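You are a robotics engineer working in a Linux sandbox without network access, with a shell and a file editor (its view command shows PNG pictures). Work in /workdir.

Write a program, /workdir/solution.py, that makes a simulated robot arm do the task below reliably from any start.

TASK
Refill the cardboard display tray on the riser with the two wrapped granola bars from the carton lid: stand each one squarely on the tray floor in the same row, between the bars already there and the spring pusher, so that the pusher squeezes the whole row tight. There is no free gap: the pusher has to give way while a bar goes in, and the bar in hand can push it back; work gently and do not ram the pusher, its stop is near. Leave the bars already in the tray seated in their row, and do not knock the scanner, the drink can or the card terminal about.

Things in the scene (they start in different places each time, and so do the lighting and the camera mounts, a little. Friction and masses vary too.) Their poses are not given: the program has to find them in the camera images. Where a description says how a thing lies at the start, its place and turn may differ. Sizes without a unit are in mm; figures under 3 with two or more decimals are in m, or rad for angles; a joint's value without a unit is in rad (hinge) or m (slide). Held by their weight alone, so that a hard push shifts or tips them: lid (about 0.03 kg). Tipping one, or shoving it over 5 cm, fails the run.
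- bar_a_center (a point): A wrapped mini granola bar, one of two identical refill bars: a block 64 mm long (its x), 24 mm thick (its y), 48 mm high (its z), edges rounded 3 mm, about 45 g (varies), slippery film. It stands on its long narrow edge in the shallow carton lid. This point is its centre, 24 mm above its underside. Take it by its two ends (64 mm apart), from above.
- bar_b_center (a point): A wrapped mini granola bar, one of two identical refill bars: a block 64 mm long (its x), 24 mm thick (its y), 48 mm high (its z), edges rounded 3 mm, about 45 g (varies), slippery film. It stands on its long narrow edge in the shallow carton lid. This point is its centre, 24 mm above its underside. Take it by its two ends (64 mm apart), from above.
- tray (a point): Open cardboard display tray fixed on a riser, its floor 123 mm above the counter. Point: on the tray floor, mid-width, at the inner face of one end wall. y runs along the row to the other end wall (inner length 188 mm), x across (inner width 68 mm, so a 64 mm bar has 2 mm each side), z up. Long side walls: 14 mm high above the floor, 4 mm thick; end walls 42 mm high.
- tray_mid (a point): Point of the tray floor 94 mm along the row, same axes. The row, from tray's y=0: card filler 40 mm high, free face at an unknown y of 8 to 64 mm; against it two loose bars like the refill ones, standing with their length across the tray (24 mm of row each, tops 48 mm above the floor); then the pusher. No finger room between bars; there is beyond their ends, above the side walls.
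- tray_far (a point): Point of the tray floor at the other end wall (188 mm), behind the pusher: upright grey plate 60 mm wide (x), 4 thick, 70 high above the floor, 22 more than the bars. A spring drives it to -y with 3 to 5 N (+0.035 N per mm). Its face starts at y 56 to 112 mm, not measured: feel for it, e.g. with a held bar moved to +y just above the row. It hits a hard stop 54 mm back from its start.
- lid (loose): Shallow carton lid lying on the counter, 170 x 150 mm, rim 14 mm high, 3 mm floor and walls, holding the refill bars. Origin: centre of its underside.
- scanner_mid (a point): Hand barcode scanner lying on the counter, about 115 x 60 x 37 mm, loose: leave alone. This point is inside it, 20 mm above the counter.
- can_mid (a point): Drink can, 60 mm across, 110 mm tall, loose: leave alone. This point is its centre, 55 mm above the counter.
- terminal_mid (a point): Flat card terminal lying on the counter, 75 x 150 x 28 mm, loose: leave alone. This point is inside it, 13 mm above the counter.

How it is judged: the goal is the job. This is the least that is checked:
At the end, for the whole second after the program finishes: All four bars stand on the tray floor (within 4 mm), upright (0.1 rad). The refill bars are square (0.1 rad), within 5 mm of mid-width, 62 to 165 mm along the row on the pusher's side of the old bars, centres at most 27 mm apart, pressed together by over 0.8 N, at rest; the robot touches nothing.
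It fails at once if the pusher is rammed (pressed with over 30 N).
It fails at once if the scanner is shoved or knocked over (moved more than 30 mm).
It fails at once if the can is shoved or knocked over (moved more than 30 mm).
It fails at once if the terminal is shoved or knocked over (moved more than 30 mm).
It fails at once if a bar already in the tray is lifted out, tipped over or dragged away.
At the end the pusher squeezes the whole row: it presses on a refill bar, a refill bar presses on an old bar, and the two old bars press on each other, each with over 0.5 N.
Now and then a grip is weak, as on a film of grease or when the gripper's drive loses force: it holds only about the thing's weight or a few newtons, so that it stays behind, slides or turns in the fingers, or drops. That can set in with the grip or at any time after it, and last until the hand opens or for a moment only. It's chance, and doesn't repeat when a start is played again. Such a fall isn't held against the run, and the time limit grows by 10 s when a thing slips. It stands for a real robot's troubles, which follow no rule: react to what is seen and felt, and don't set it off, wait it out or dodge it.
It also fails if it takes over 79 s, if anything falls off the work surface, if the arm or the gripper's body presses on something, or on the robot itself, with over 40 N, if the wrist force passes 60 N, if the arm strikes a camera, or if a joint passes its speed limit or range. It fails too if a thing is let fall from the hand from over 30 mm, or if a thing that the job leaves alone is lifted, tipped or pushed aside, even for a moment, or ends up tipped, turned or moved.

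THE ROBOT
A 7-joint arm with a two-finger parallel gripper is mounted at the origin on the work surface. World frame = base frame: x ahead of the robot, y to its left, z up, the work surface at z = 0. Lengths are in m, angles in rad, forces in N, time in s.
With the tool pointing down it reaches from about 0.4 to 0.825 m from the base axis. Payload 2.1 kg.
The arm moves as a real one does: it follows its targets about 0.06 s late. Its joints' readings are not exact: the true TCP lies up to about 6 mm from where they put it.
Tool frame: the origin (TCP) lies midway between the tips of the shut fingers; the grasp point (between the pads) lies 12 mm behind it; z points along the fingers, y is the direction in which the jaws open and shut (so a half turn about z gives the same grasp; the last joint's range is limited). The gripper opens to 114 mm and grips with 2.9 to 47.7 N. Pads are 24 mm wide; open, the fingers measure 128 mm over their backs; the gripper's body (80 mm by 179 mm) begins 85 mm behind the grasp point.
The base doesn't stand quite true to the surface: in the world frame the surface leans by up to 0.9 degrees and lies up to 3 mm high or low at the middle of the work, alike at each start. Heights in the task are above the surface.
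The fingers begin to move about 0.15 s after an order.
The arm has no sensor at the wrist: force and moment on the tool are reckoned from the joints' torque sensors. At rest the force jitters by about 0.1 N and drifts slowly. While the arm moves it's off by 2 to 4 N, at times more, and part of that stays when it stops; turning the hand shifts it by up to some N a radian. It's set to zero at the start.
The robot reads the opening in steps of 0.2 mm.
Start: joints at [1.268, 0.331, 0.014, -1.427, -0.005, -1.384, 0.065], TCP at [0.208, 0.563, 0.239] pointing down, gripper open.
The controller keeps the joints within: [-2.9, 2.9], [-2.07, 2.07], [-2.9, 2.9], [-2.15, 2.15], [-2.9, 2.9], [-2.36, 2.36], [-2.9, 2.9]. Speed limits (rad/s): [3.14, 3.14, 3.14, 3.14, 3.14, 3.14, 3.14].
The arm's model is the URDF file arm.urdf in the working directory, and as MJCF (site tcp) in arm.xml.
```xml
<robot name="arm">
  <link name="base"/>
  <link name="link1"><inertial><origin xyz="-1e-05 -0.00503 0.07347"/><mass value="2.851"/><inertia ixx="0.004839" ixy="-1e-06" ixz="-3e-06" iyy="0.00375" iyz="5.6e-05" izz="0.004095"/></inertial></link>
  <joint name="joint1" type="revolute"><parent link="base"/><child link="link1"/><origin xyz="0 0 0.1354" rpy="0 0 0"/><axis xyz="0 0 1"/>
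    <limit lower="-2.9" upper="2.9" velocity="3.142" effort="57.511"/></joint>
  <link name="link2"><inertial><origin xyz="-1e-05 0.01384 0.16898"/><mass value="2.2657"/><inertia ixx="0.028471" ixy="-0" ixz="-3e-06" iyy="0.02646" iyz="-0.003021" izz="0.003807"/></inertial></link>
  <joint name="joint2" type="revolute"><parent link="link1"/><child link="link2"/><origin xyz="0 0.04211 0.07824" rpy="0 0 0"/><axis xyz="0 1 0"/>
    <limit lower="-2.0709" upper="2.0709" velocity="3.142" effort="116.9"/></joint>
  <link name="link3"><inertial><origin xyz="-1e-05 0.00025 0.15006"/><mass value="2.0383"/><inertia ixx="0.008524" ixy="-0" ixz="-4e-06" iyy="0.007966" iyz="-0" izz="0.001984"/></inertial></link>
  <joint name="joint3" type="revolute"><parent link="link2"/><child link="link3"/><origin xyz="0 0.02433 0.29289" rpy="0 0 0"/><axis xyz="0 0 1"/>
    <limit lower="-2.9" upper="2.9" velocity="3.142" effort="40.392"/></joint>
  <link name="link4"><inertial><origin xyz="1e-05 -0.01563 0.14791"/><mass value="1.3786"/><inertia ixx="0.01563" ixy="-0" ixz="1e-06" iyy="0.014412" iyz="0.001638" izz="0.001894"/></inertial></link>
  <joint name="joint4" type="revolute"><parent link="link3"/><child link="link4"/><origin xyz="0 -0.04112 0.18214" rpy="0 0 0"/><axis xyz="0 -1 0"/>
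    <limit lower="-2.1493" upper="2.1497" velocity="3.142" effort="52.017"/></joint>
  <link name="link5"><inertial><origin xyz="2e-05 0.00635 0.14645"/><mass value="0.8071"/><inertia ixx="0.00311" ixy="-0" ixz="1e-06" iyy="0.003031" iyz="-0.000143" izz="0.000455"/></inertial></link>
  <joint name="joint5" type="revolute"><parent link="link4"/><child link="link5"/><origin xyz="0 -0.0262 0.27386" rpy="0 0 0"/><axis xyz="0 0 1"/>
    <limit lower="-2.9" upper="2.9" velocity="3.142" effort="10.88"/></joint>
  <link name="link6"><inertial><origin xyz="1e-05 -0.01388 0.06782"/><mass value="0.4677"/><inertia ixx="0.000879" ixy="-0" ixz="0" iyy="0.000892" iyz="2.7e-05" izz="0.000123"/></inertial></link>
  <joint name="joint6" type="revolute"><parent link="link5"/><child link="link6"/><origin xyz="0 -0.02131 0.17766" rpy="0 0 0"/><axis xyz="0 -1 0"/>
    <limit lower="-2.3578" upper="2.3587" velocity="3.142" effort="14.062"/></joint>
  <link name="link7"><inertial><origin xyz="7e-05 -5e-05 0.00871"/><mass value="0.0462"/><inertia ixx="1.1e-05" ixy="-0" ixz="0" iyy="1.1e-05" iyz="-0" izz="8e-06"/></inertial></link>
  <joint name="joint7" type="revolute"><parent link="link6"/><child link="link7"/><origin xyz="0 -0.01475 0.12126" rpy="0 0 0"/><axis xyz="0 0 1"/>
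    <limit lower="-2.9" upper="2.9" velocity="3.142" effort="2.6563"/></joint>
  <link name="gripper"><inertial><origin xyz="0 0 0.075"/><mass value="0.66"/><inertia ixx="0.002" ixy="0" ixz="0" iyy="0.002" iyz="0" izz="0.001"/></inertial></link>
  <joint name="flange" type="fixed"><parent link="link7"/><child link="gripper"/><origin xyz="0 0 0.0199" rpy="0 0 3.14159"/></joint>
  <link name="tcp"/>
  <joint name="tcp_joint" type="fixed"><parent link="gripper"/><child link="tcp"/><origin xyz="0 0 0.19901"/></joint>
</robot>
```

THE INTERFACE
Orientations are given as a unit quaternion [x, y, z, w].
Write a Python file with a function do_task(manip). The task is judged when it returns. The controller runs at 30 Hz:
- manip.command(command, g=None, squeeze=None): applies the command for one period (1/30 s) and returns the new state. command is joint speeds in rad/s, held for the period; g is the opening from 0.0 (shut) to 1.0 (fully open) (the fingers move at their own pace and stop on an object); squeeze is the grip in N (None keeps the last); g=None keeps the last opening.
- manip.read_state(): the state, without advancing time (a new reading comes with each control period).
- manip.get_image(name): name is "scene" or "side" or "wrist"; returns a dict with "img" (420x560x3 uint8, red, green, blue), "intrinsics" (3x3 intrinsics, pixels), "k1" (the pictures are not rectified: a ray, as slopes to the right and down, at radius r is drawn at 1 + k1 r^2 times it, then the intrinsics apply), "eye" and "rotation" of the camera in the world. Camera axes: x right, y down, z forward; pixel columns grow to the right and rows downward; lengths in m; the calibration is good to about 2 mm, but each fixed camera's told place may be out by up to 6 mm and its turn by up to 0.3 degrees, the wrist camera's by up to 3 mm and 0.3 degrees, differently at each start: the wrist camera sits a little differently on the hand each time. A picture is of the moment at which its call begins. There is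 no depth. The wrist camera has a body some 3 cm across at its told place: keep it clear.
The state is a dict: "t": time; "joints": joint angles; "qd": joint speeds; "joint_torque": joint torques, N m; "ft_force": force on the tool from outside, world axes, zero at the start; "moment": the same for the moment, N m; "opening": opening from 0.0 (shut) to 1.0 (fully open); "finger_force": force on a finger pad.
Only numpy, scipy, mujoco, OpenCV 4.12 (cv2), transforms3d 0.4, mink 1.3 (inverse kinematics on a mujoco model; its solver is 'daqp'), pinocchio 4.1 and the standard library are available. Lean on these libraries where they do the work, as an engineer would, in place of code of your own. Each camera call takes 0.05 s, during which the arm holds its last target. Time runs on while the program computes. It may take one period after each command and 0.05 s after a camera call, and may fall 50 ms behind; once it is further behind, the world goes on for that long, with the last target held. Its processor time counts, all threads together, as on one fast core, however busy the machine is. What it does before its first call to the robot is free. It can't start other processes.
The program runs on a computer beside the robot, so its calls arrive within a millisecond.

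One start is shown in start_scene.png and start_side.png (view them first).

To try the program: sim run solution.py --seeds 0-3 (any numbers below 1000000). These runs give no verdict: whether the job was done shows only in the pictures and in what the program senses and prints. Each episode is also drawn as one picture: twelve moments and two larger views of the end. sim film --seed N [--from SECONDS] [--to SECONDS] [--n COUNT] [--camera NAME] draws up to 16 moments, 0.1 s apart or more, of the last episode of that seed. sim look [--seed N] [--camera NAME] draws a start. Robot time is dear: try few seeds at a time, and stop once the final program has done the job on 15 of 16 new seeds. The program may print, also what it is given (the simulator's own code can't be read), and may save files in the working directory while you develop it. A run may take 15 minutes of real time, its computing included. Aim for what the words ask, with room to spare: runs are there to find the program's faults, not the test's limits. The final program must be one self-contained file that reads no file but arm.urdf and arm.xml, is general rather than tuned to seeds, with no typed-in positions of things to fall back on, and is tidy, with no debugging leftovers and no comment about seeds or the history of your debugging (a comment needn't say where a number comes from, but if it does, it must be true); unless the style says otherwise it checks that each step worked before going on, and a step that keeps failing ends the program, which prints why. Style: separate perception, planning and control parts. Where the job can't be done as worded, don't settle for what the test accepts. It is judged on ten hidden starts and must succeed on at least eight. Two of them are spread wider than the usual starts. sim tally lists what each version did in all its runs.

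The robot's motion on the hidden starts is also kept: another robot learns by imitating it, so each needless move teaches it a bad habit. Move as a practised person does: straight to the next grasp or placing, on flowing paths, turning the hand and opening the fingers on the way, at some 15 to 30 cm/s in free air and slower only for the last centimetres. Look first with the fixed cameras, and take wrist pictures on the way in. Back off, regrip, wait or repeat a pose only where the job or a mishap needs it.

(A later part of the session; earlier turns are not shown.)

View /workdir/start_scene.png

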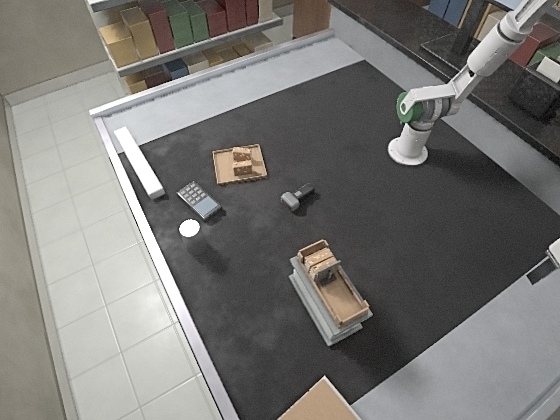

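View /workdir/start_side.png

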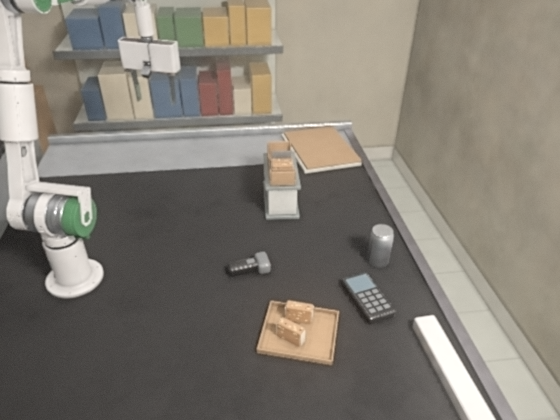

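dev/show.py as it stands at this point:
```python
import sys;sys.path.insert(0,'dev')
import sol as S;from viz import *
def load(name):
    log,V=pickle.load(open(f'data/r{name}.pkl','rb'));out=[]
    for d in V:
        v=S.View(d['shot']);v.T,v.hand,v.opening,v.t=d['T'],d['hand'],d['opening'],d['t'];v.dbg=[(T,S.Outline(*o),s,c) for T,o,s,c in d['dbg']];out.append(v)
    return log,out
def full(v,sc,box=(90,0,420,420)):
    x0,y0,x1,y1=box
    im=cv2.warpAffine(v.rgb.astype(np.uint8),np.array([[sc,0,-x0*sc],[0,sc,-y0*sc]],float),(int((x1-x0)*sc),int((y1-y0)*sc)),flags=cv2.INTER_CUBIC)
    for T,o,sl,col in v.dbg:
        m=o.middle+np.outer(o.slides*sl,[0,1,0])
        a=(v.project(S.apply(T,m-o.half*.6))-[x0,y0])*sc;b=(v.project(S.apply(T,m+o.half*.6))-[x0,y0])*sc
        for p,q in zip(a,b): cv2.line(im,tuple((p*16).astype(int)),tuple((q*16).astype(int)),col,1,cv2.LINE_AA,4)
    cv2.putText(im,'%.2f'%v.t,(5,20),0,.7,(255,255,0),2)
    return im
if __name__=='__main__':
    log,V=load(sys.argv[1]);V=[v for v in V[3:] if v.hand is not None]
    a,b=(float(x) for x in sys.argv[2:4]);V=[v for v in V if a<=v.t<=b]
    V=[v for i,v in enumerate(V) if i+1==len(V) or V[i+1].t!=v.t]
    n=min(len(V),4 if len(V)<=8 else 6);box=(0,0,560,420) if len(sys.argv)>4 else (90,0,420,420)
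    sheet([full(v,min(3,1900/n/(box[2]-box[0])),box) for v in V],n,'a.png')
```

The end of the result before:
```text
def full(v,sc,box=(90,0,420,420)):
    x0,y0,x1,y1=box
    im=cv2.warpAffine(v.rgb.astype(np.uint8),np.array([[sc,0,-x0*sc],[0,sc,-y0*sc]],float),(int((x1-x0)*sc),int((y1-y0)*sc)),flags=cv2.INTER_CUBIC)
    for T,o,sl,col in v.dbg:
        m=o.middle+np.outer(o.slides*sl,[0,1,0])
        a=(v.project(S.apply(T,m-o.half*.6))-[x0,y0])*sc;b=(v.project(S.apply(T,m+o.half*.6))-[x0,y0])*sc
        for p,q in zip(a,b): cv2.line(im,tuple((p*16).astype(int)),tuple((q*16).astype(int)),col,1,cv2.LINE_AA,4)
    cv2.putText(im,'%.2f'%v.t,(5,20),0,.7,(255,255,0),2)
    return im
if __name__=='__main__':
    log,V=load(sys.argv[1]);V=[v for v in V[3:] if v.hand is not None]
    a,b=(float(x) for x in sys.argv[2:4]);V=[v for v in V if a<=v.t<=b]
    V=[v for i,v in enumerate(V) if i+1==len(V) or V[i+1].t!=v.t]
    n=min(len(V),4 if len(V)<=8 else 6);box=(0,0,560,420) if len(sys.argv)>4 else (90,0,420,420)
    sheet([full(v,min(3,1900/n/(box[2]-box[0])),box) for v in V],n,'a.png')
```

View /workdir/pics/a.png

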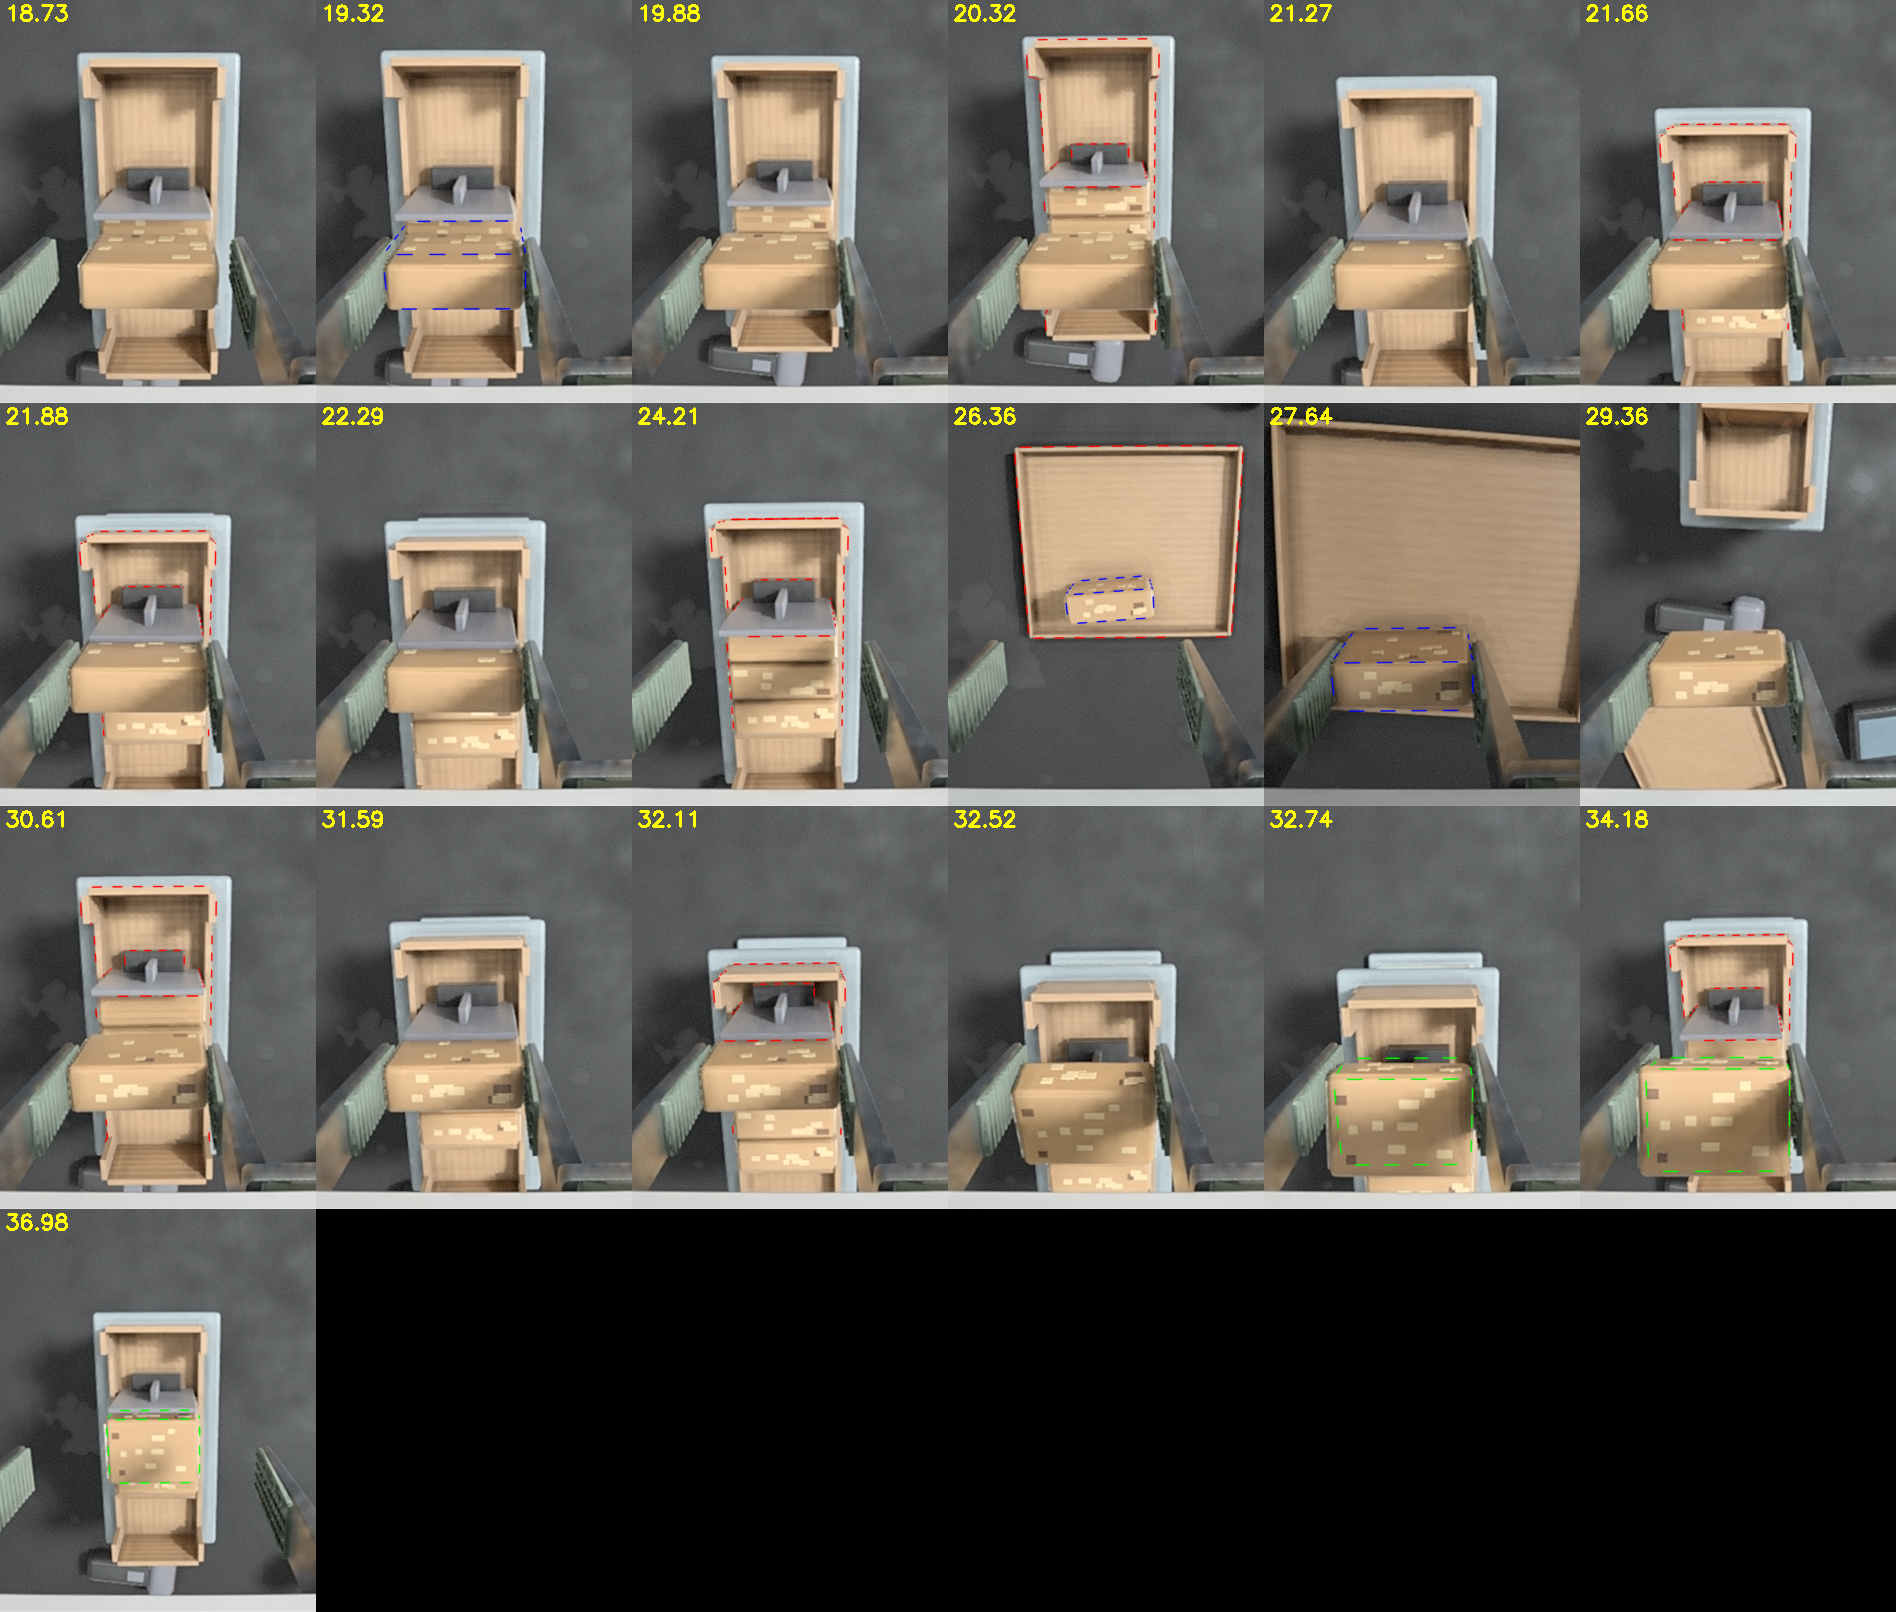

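```bash
cd /workdir && cat > dev/t16.py <<'EOF'
import sys,time;sys.path.insert(0,'dev')
from show import *
ims=[]
for name in sys.argv[1:]:
  log,V=load(name);notes=pickle.load(open(f'data/r{name}.pkl','rb'))[1][0]['notes']
  for idx,sc,near in notes:
    views=[V[i] for i in idx];T=[d for d in views[0].dbg if d[3]==(0,255,0)]
    if not T or abs(T[0][0][2,2])>.5: continue
    T=T[0][0];print(name,views[0].t,T[:3,3]*1e3,T[:3,2],S.top_up(views,T)[:3,2])
    nxt=V[max(idx)+1:][:1]
    for v in views+nxt:
        e=S.apply(S.inv(T),v.eye);sg=np.sign(e[2])
        def fl(axis,sign):
            px=v.project(S.apply(T,S.face_patch(axis,sign,.005,.001)));return S.sample(v.flecks,px).std((0,1))
        print('  ',v.t,S.unit(e).round(2),round(v.K[0,0]/S.norm(e)/1e3,2),fl(2,sg),fl(1,np.sign(T[2,1])))
        hw=70 if v.hand is not None else 25
        ims.append(crop(S,v,T[:3,3],(hw,hw),115/hw,[(T,S.bar_outline(v,T),0,(0,255,0))]))
sheet(ims,8,'a.png')
EOF
python dev/t16.py 22i 12 8i
```

View /workdir/pics/a.png

```text
22i 8.25 [435.1399 -64.4537   9.7929] [0.866 0.5   0.   ] [0.866 0.5   0.   ]
   8.25 [0.22 0.86 0.47] 0.79 [0.6906 0.4691 0.1707] [0.279  0.3892 0.3381]
   8.25 [0.25 0.78 0.57] 0.3 [0.2257 0.1523 0.0647] [0.2147 0.1531 0.0919]
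   8.25 [-0.62  0.69 -0.37] 0.38 [0.2604 0.1937 0.0782] [0.241  0.1116 0.1024]
   11.4083 [-0.07  0.83  0.55] 1.44 [0.5829 0.454  0.1739] [0.3201 0.2514 0.2902]
22i 36.975 [555.5883 194.9525 176.6895] [ 0.1045 -0.9945  0.    ] [-0.1045  0.9945 -0.    ]
   36.975 [ 0.07  0.94 -0.34] 1.45 [0.5859 0.4326 0.347 ] [0.2967 0.1903 0.3031]
   36.975 [ 0.39  0.86 -0.33] 0.4 [0.4149 0.2636 0.1071] [0.492  0.3908 0.1537]
   36.975 [-0.19  0.51  0.84] 0.35 [0.1093 0.2024 0.0518] [0.339  0.1476 0.1464]
   38.575 [ 0.07  0.83 -0.56] 1.48 [0.5153 0.3107 0.2051] [0.2992 0.2936 0.4298]
12 31.925 [565.1182 214.6459 177.0369] [0.2588 0.9659 0.    ] [-0.2588 -0.9659 -0.    ]
   31.925 [-0.08  0.95  0.29] 1.49 [0.1888 0.1202 0.1081] [0.3025 0.3026 0.4887]
   31.925 [-0.24  0.88  0.42] 0.41 [0.1741 0.1678 0.0561] [0.3295 0.1846 0.2163]
   31.925 [-0.11  0.51 -0.85] 0.34 [0.4051 0.2061 0.1847] [0.1989 0.1757 0.1219]
   33.7833 [-0.08  0.95  0.29] 1.48 [0.1881 0.0956 0.1123] [0.3074 0.3055 0.4996]
12 38.9167 [567.1182 231.6459 177.0369] [0.2588 0.9659 0.    ] [0.2588 0.9659 0.    ]
   38.9167 [-0.07  0.96  0.28] 1.49 [0.5333 0.1893 0.113 ] [0.2639 0.2947 0.4548]
   38.9167 [-0.24  0.88  0.4 ] 0.41 [0.623  0.2077 0.0849] [0.3658 0.2339 0.1555]
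   38.9167 [-0.12  0.51 -0.85] 0.34 [0.4405 0.2207 0.1595] [0.246  0.1925 0.1186]
   40.7667 [-0.07  0.96  0.28] 1.47 [0.5008 0.2096 0.1069] [0.2655 0.3004 0.4604]
12 45.425 [568.6389 233.7853 177.0369] [0.1736 0.9848 0.    ] [0.1736 0.9848 0.    ]
   45.425 [-0.1   0.96  0.28] 1.5 [0.6484 0.185  0.1448] [0.2656 0.2895 0.4455]
   45.425 [-0.27  0.88  0.38] 0.41 [0.3913 0.1821 0.1036] [0.3831 0.243  0.1749]
   45.425 [-0.04  0.51 -0.86] 0.34 [0.4363 0.2097 0.1551] [0.228  0.1821 0.1126]
   47.3417 [-0.09  0.96  0.28] 1.48 [0.6636 0.1785 0.1636] [0.266  0.2981 0.452 ]
8i 8.675 [713.6028 -66.5957   8.7293] [-0.1045 -0.9945  0.    ] [ 0.1045  0.9945 -0.    ]
   8.675 [-0.35  0.85 -0.4 ] 0.9 [0.5804 0.457  0.4033] [0.5889 0.3014 0.4559]
   8.675 [ 0.1   0.83 -0.55] 0.33 [0.2749 0.3499 0.1346] [0.3469 0.6342 0.1955]
   8.675 [-0.13  0.69  0.72] 0.37 [0.3661 0.2184 0.1467] [0.2144 0.1176 0.1069]
   10.7083 [ 0.09  0.82 -0.56] 0.32 [0.5909 0.597  0.1859] [0.696  0.541  0.2473]
8i 10.7083 [709.6028 -61.5957   8.7293] [-0.1045 -0.9945  0.    ] [ 0.1045  0.9945 -0.    ]
   10.7083 [ 0.03  0.97 -0.24] 1.24 [0.4421 0.2183 0.1301] [0.3083 0.2579 0.2969]
   10.7083 [ 0.1   0.83 -0.56] 0.32 [0.7421 0.5399 0.1781] [0.5269 0.5539 0.2503]
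   10.7083 [-0.14  0.68  0.72] 0.37 [0.2845 0.1487 0.1633] [0.2366 0.1463 0.1023]
   12.675 [ 0.08  0.82 -0.56] 1.42 [0.3615 0.2622 0.1212] [0.3984 0.3391 0.2541]
8i 14.8917 [709.6028 -62.5957   8.7293] [0.1564 0.9877 0.    ] [0.1564 0.9877 0.    ]
   14.8917 [-0.05  0.97  0.25] 1.21 [0.4144 0.3884 0.2166] [0.3522 0.2896 0.2917]
   14.8917 [-0.07  0.83  0.55] 0.33 [0.2445 0.3353 0.1371] [0.5034 0.6092 0.1667]
   14.8917 [ 0.1   0.68 -0.72] 0.37 [0.3109 0.1693 0.1579] [0.2351 0.1332 0.1106]
   16.7417 [-0.08  0.83  0.56] 1.42 [0.4617 0.274  0.1621] [0.3952 0.3448 0.2324]
8i 18.9583 [709.6028 -62.5957   8.7293] [0.1564 0.9877 0.    ] [0.1564 0.9877 0.    ]
   18.9583 [-0.06  0.97  0.25] 1.21 [0.4429 0.4128 0.2534] [0.3426 0.2845 0.2703]
   18.9583 [-0.07  0.83  0.55] 0.33 [0.2564 0.2876 0.0985] [0.5484 0.6248 0.1743]
   18.9583 [ 0.1   0.68 -0.72] 0.37 [0.3094 0.1656 0.1682] [0.2317 0.1334 0.1041]
   20.85 [-0.07  0.83  0.56] 1.42 [0.4585 0.2804 0.1576] [0.401  0.3469 0.2362]
8i 23.1 [710.6028 -62.5957   8.7293] [0.1045 0.9945 0.    ] [0.1045 0.9945 0.    ]
   23.1 [-0.07  0.97  0.24] 1.21 [0.4244 0.3817 0.2188] [0.3437 0.294  0.2927]
   23.1 [-0.1   0.83  0.55] 0.33 [0.2352 0.3341 0.0733] [0.4865 0.6336 0.1838]
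   23.1 [ 0.14  0.68 -0.72] 0.37 [0.2995 0.1654 0.1503] [0.2252 0.1379 0.1099]
   24.9333 [-0.08  0.82  0.56] 1.42 [0.4744 0.2691 0.1382] [0.4019 0.347  0.2474]
8i 27.1833 [709.6028 -62.5957   8.7293] [0.1045 0.9945 0.    ] [0.1045 0.9945 0.    ]
   27.1833 [-0.07  0.97  0.24] 1.21 [0.4152 0.3963 0.2289] [0.3539 0.2964 0.2901]
   27.1833 [-0.1   0.83  0.55] 0.33 [0.2113 0.3577 0.0668] [0.5267 0.6305 0.1751]
   27.1833 [ 0.14  0.68 -0.72] 0.37 [0.321  0.1634 0.1489] [0.2303 0.1379 0.1087]
   29.0833 [-0.07  0.82  0.56] 1.42 [0.4522 0.2624 0.1501] [0.4151 0.3544 0.2412]
8i 31.3333 [710.6028 -62.5957   8.7293] [0.1045 0.9945 0.    ] [0.1045 0.9945 0.    ]
   31.3333 [-0.07  0.97  0.24] 1.21 [0.4187 0.396  0.2454] [0.345  0.2933 0.3039]
   31.3333 [-0.1   0.83  0.55] 0.33 [0.2312 0.3475 0.1027] [0.4894 0.6283 0.1764]
   31.3333 [ 0.14  0.68 -0.72] 0.37 [0.2982 0.1644 0.1578] [0.2216 0.1384 0.1134]
Traceback (most recent call last):
  File "/workdir/dev/t16.py", line 18, in <module>
    sheet(ims,8,'a.png')
    ~~~~~^^^^^^^^^^^^^^^
  File "/workdir/dev/viz.py", line 15, in sheet
    cv2.imwrite('/workdir/pics/'+name,np.vstack([np.hstack(ims[i:i+n]) for i in range(0,len(ims),n)])[...,::-1])
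                                                 ~~~~~~~~~^^^^^^^^^^^^
ValueError: all the input array dimensions except for the concatenation axis must match exactly, but along dimension 0, the array at index 0 has size 230 and the array at index 1 has size 229
```

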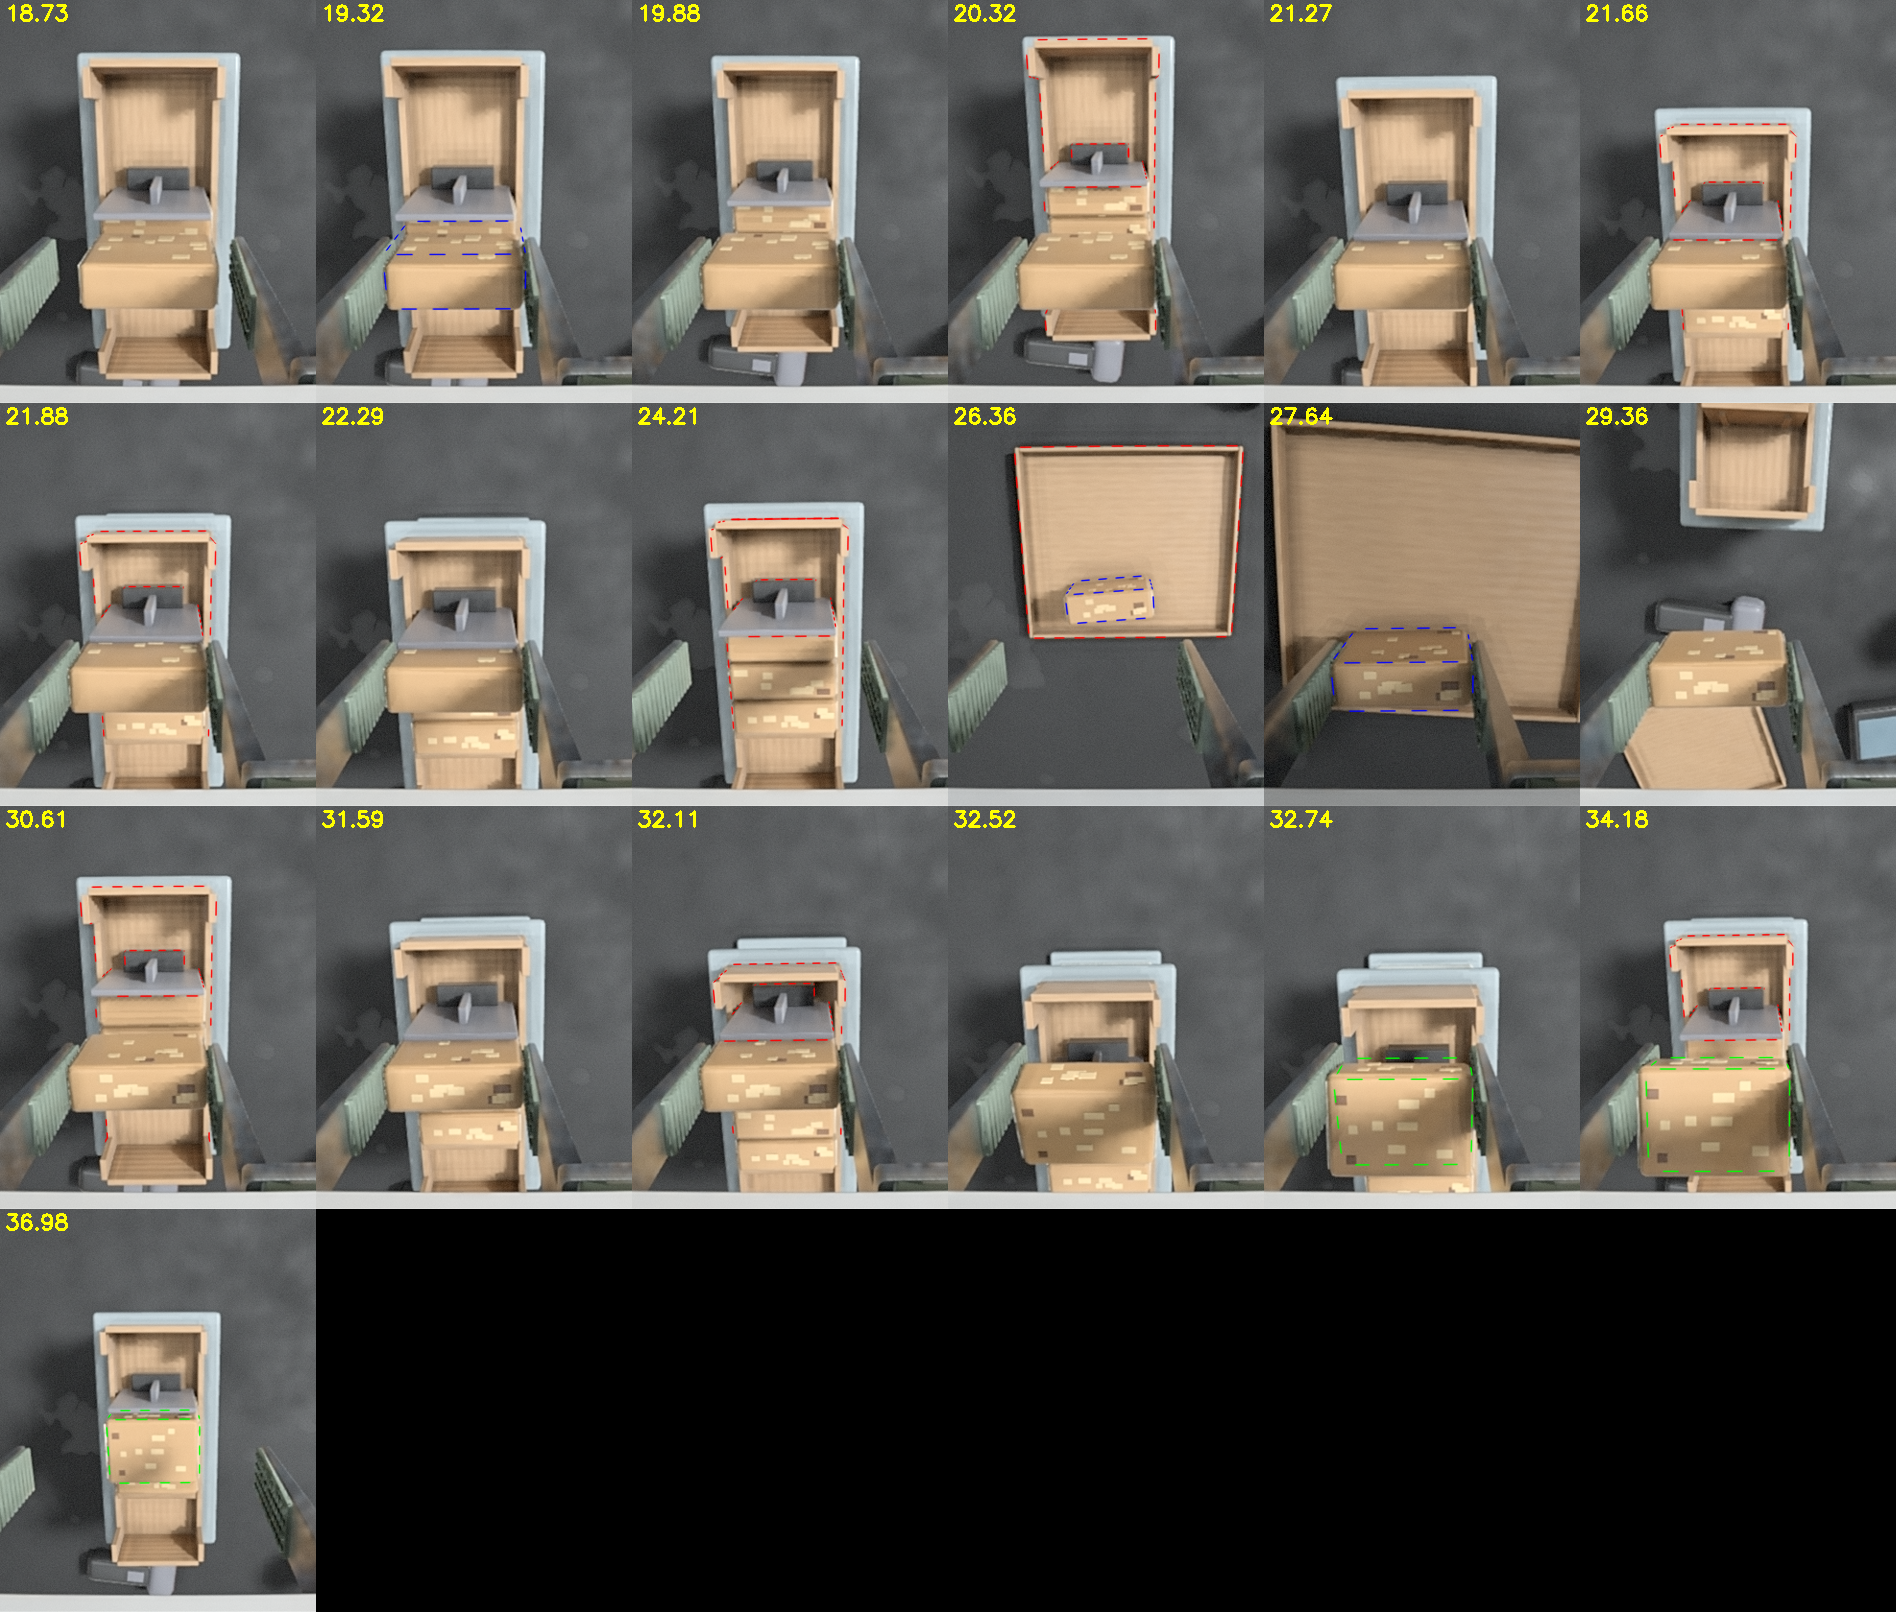

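```bash
cd /workdir && python - <<'EOF'
p=open('dev/t16.py').read()
p=p.replace("return S.sample(v.flecks,px).std((0,1))","x=np.log(S.sample(v.smooth,px)+10)[:,2:-2];x=x[...,1];x=x-cv2.blur(x,(9,1));return round(float(np.sort(x.std(1))[len(x)//2:].mean()*100),2)")
p=p.replace("hw=70 if v.hand is not None else 25","hw=80 if v.hand is not None else 20").replace("115/hw","120/hw").replace(",[(T,S.bar_outline(v,T),0,(0,255,0))]","").replace("    nxt=","    if name=='8i' and views[0].t>15: continue\n    nxt=")
open('dev/t16.py','w').write(p)
EOF
python dev/t16.py 22i 12 8i
```

View /workdir/pics/a.png

```text
22i 8.25 [435.1399 -64.4537   9.7929] [0.866 0.5   0.   ] [0.866 0.5   0.   ]
   8.25 [0.22 0.86 0.47] 0.79 2.55 3.16
   8.25 [0.25 0.78 0.57] 0.3 1.09 1.62
   8.25 [-0.62  0.69 -0.37] 0.38 3.24 1.29
   11.4083 [-0.07  0.83  0.55] 1.44 1.33 4.37
22i 36.975 [555.5883 194.9525 176.6895] [ 0.1045 -0.9945  0.    ] [-0.1045  0.9945 -0.    ]
   36.975 [ 0.07  0.94 -0.34] 1.45 5.99 5.42
   36.975 [ 0.39  0.86 -0.33] 0.4 4.0 4.99
   36.975 [-0.19  0.51  0.84] 0.35 1.44 2.08
   38.575 [ 0.07  0.83 -0.56] 1.48 2.1 5.12
12 31.925 [565.1182 214.6459 177.0369] [0.2588 0.9659 0.    ] [-0.2588 -0.9659 -0.    ]
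   31.925 [-0.08  0.95  0.29] 1.49 2.42 4.31
   31.925 [-0.24  0.88  0.42] 0.41 2.19 3.26
   31.925 [-0.11  0.51 -0.85] 0.34 3.97 2.04
   33.7833 [-0.08  0.95  0.29] 1.48 3.14 4.26
12 38.9167 [567.1182 231.6459 177.0369] [0.2588 0.9659 0.    ] [0.2588 0.9659 0.    ]
   38.9167 [-0.07  0.96  0.28] 1.49 2.59 4.39
   38.9167 [-0.24  0.88  0.4 ] 0.41 4.87 3.39
   38.9167 [-0.12  0.51 -0.85] 0.34 3.75 2.13
   40.7667 [-0.07  0.96  0.28] 1.47 1.8 4.45
12 45.425 [568.6389 233.7853 177.0369] [0.1736 0.9848 0.    ] [0.1736 0.9848 0.    ]
   45.425 [-0.1   0.96  0.28] 1.5 2.91 4.35
   45.425 [-0.27  0.88  0.38] 0.41 3.11 3.23
   45.425 [-0.04  0.51 -0.86] 0.34 3.8 2.0
   47.3417 [-0.09  0.96  0.28] 1.48 2.66 4.33
8i 8.675 [713.6028 -66.5957   8.7293] [-0.1045 -0.9945  0.    ] [ 0.1045  0.9945 -0.    ]
   8.675 [-0.35  0.85 -0.4 ] 0.9 13.64 17.72
   8.675 [ 0.1   0.83 -0.55] 0.33 5.58 5.19
   8.675 [-0.13  0.69  0.72] 0.37 3.49 1.49
   10.7083 [ 0.09  0.82 -0.56] 0.32 10.98 6.08
8i 10.7083 [709.6028 -61.5957   8.7293] [-0.1045 -0.9945  0.    ] [ 0.1045  0.9945 -0.    ]
   10.7083 [ 0.03  0.97 -0.24] 1.24 3.24 3.77
   10.7083 [ 0.1   0.83 -0.56] 0.32 10.93 5.77
   10.7083 [-0.14  0.68  0.72] 0.37 4.04 1.47
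   12.675 [ 0.08  0.82 -0.56] 1.42 5.31 14.35
8i 14.8917 [709.6028 -62.5957   8.7293] [0.1564 0.9877 0.    ] [0.1564 0.9877 0.    ]
   14.8917 [-0.05  0.97  0.25] 1.21 9.22 3.73
   14.8917 [-0.07  0.83  0.55] 0.33 4.93 7.99
   14.8917 [ 0.1   0.68 -0.72] 0.37 4.22 1.57
   16.7417 [-0.08  0.83  0.56] 1.42 16.05 10.2
8i 18.9583 [709.6028 -62.5957   8.7293] [0.1564 0.9877 0.    ] [0.1564 0.9877 0.    ]
8i 23.1 [710.6028 -62.5957   8.7293] [0.1045 0.9945 0.    ] [0.1045 0.9945 0.    ]
8i 27.1833 [709.6028 -62.5957   8.7293] [0.1045 0.9945 0.    ] [0.1045 0.9945 0.    ]
8i 31.3333 [710.6028 -62.5957   8.7293] [0.1045 0.9945 0.    ] [0.1045 0.9945 0.    ]
```

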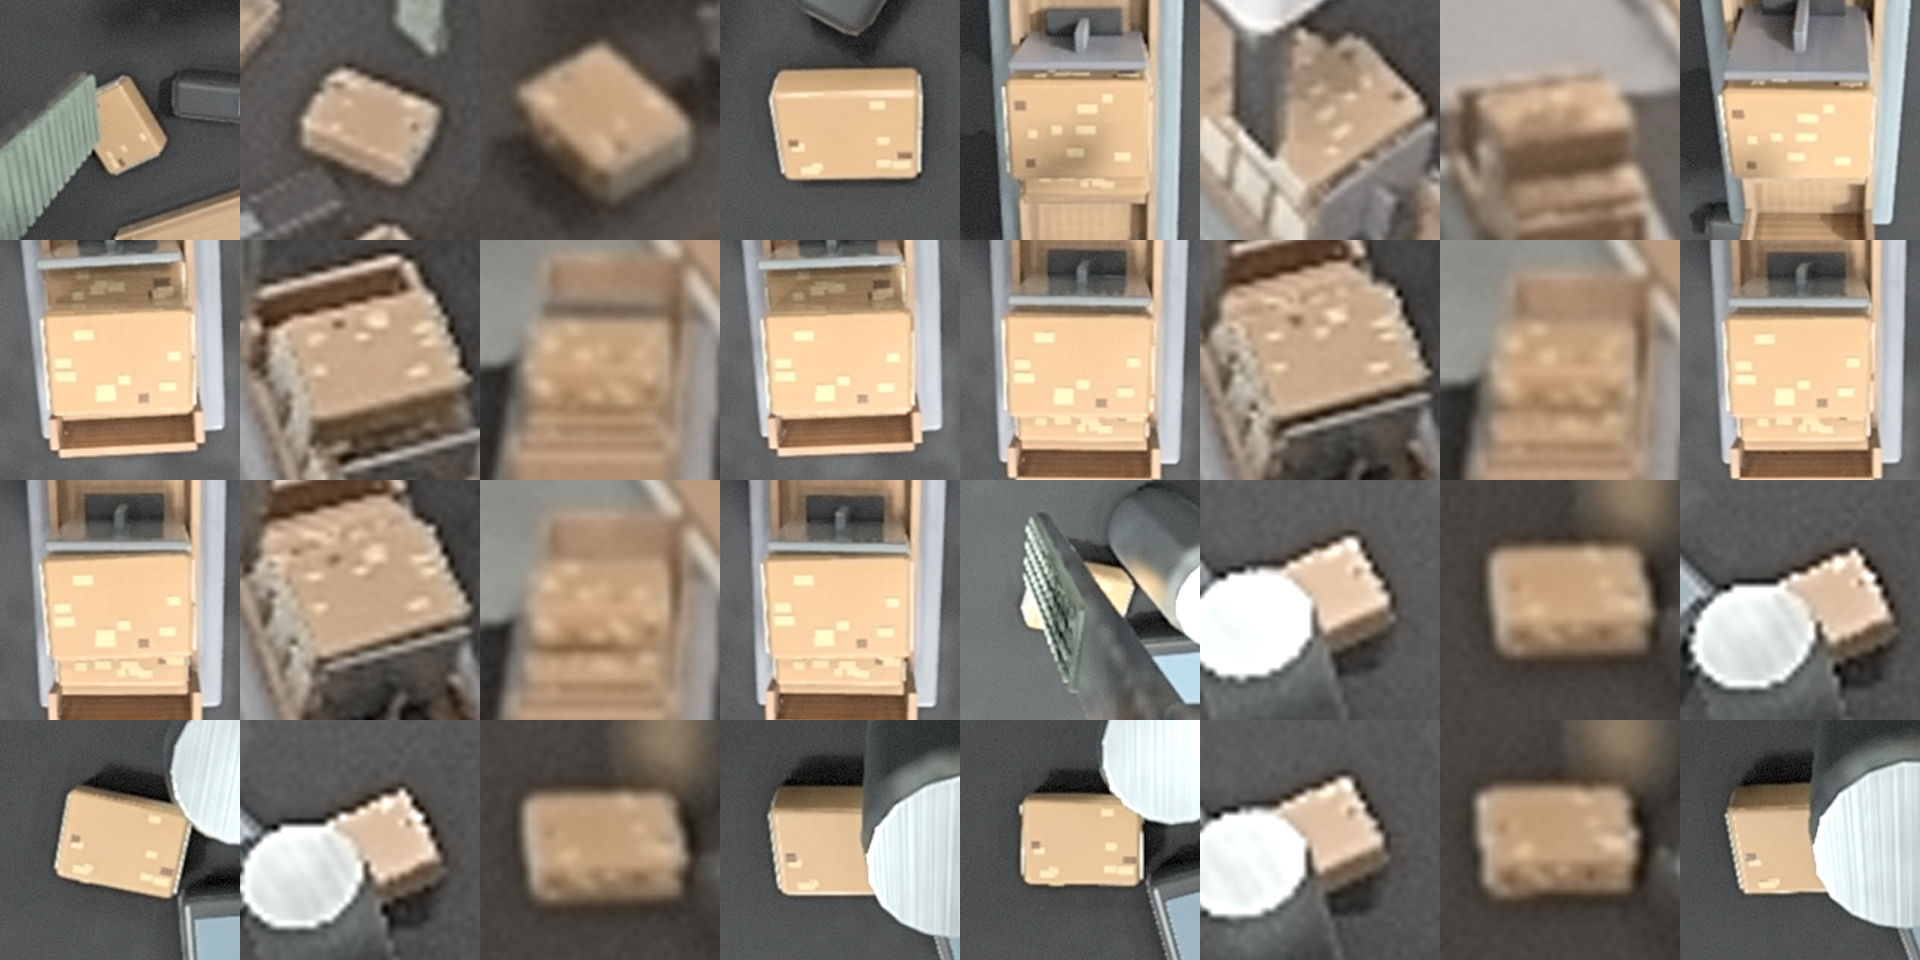

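```bash
cd /workdir && ls data | grep '^r' | tr '\n' ' '; cat > dev/t17.py <<'EOF'
import sys,time;sys.path.insert(0,'dev')
from show import *
for name in sys.argv[1:]:
  log,V=load(name)
  for v in V:
    T=[d for d in v.dbg if d[3]==(0,0,255)]
    if not T or v.opening>.07: continue
    T=T[0][0];e=S.apply(S.inv(T),v.eye)
    def fl(axis,sign):
        px=v.project(S.apply(T,S.face_patch(axis,sign,.005,.001)))
        x=np.log(S.sample(v.smooth,px)+10)[:,2:-2];x=x[...,1];x=x-cv2.blur(x,(9,1));return float(np.sort(x.std(1))[len(x)//2:].mean()*100)
    a,b=fl(2,np.sign(e[2])),fl(1,np.sign(e[1]))
    print(name,'%.1f'%v.t,S.unit(e).round(2),'%.2f %.2f  %.2f'%(a,b,a/b))
EOF
python dev/t17.py 22i 21i 3i 8i 12 17 2 6
```

```text
r0.pkl r10lid.pkl r11lid.pkl r12.pkl r12lid.pkl r13lid.pkl r14lid.pkl r15lid.pkl r16lid.pkl r17.pkl r17lid.pkl r19lid.pkl r1lid.pkl r2.pkl r21i.pkl r22i.pkl r2lid.pkl r3i.pkl r3lid.pkl r6.pkl r7lid.pkl r8i.pkl r8lid.pkl 22i 5.0 [-0.11 -0.4   0.91] 10.50 5.60  1.87
22i 13.2 [-0.1   0.62  0.78] 0.61 5.00  0.12
22i 19.3 [0.1  0.4  0.91] 4.14 5.98  0.69
22i 27.6 [0.11 0.4  0.91] 8.88 7.21  1.23
22i 40.3 [ 0.09 -0.61  0.78] 3.51 6.06  0.58
22i 49.0 [0.1  0.39 0.91] 9.56 5.97  1.60
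21i 5.0 [-0.1  -0.39  0.91] 9.72 5.18  1.88
21i 15.2 [0.11 0.39 0.91] 12.89 6.59  1.96
21i 23.0 [0.11 0.39 0.91] 12.43 6.21  2.00
3i 4.8 [-0.11 -0.39  0.91] 8.84 5.25  1.68
3i 11.1 [0.11 0.4  0.91] 12.96 6.69  1.94
3i 14.6 [0.1  0.39 0.91] 12.90 7.31  1.76
3i 17.7 [0.11 0.4  0.91] 12.74 6.74  1.89
3i 25.4 [0.11 0.4  0.91] 13.00 5.06  2.57
8i 5.4 [-0.11 -0.4   0.91] 7.38 7.85  0.94
12 4.6 [-0.11 -0.39  0.91] 4.56 6.76  0.68
12 14.1 [0.08 0.41 0.91] 6.69 7.55  0.89
12 23.2 [-0.14 -0.39  0.91] 11.62 9.71  1.20
12 35.1 [-0.1  -0.91 -0.4 ] 3.55 5.09  0.70
12 42.0 [-0.11  0.91  0.4 ] 2.58 5.08  0.51
12 48.6 [-0.11  0.91  0.4 ] 3.01 5.16  0.58
12 55.5 [-0.12 -0.39  0.91] 26.95 5.57  4.84
17 4.7 [0.12 0.39 0.92] 11.48 5.13  2.24
17 13.2 [-0.11 -0.39  0.92] 8.14 6.45  1.26
2 5.1 [-0.12 -0.4   0.91] 12.18 5.63  2.16
2 15.0 [-0.11 -0.4   0.91] 8.33 7.82  1.07
6 6.4 [0.14 0.28 0.95] 8.40 5.64  1.49
6 15.7 [0.11 0.37 0.92] 7.32 6.80  1.08
```

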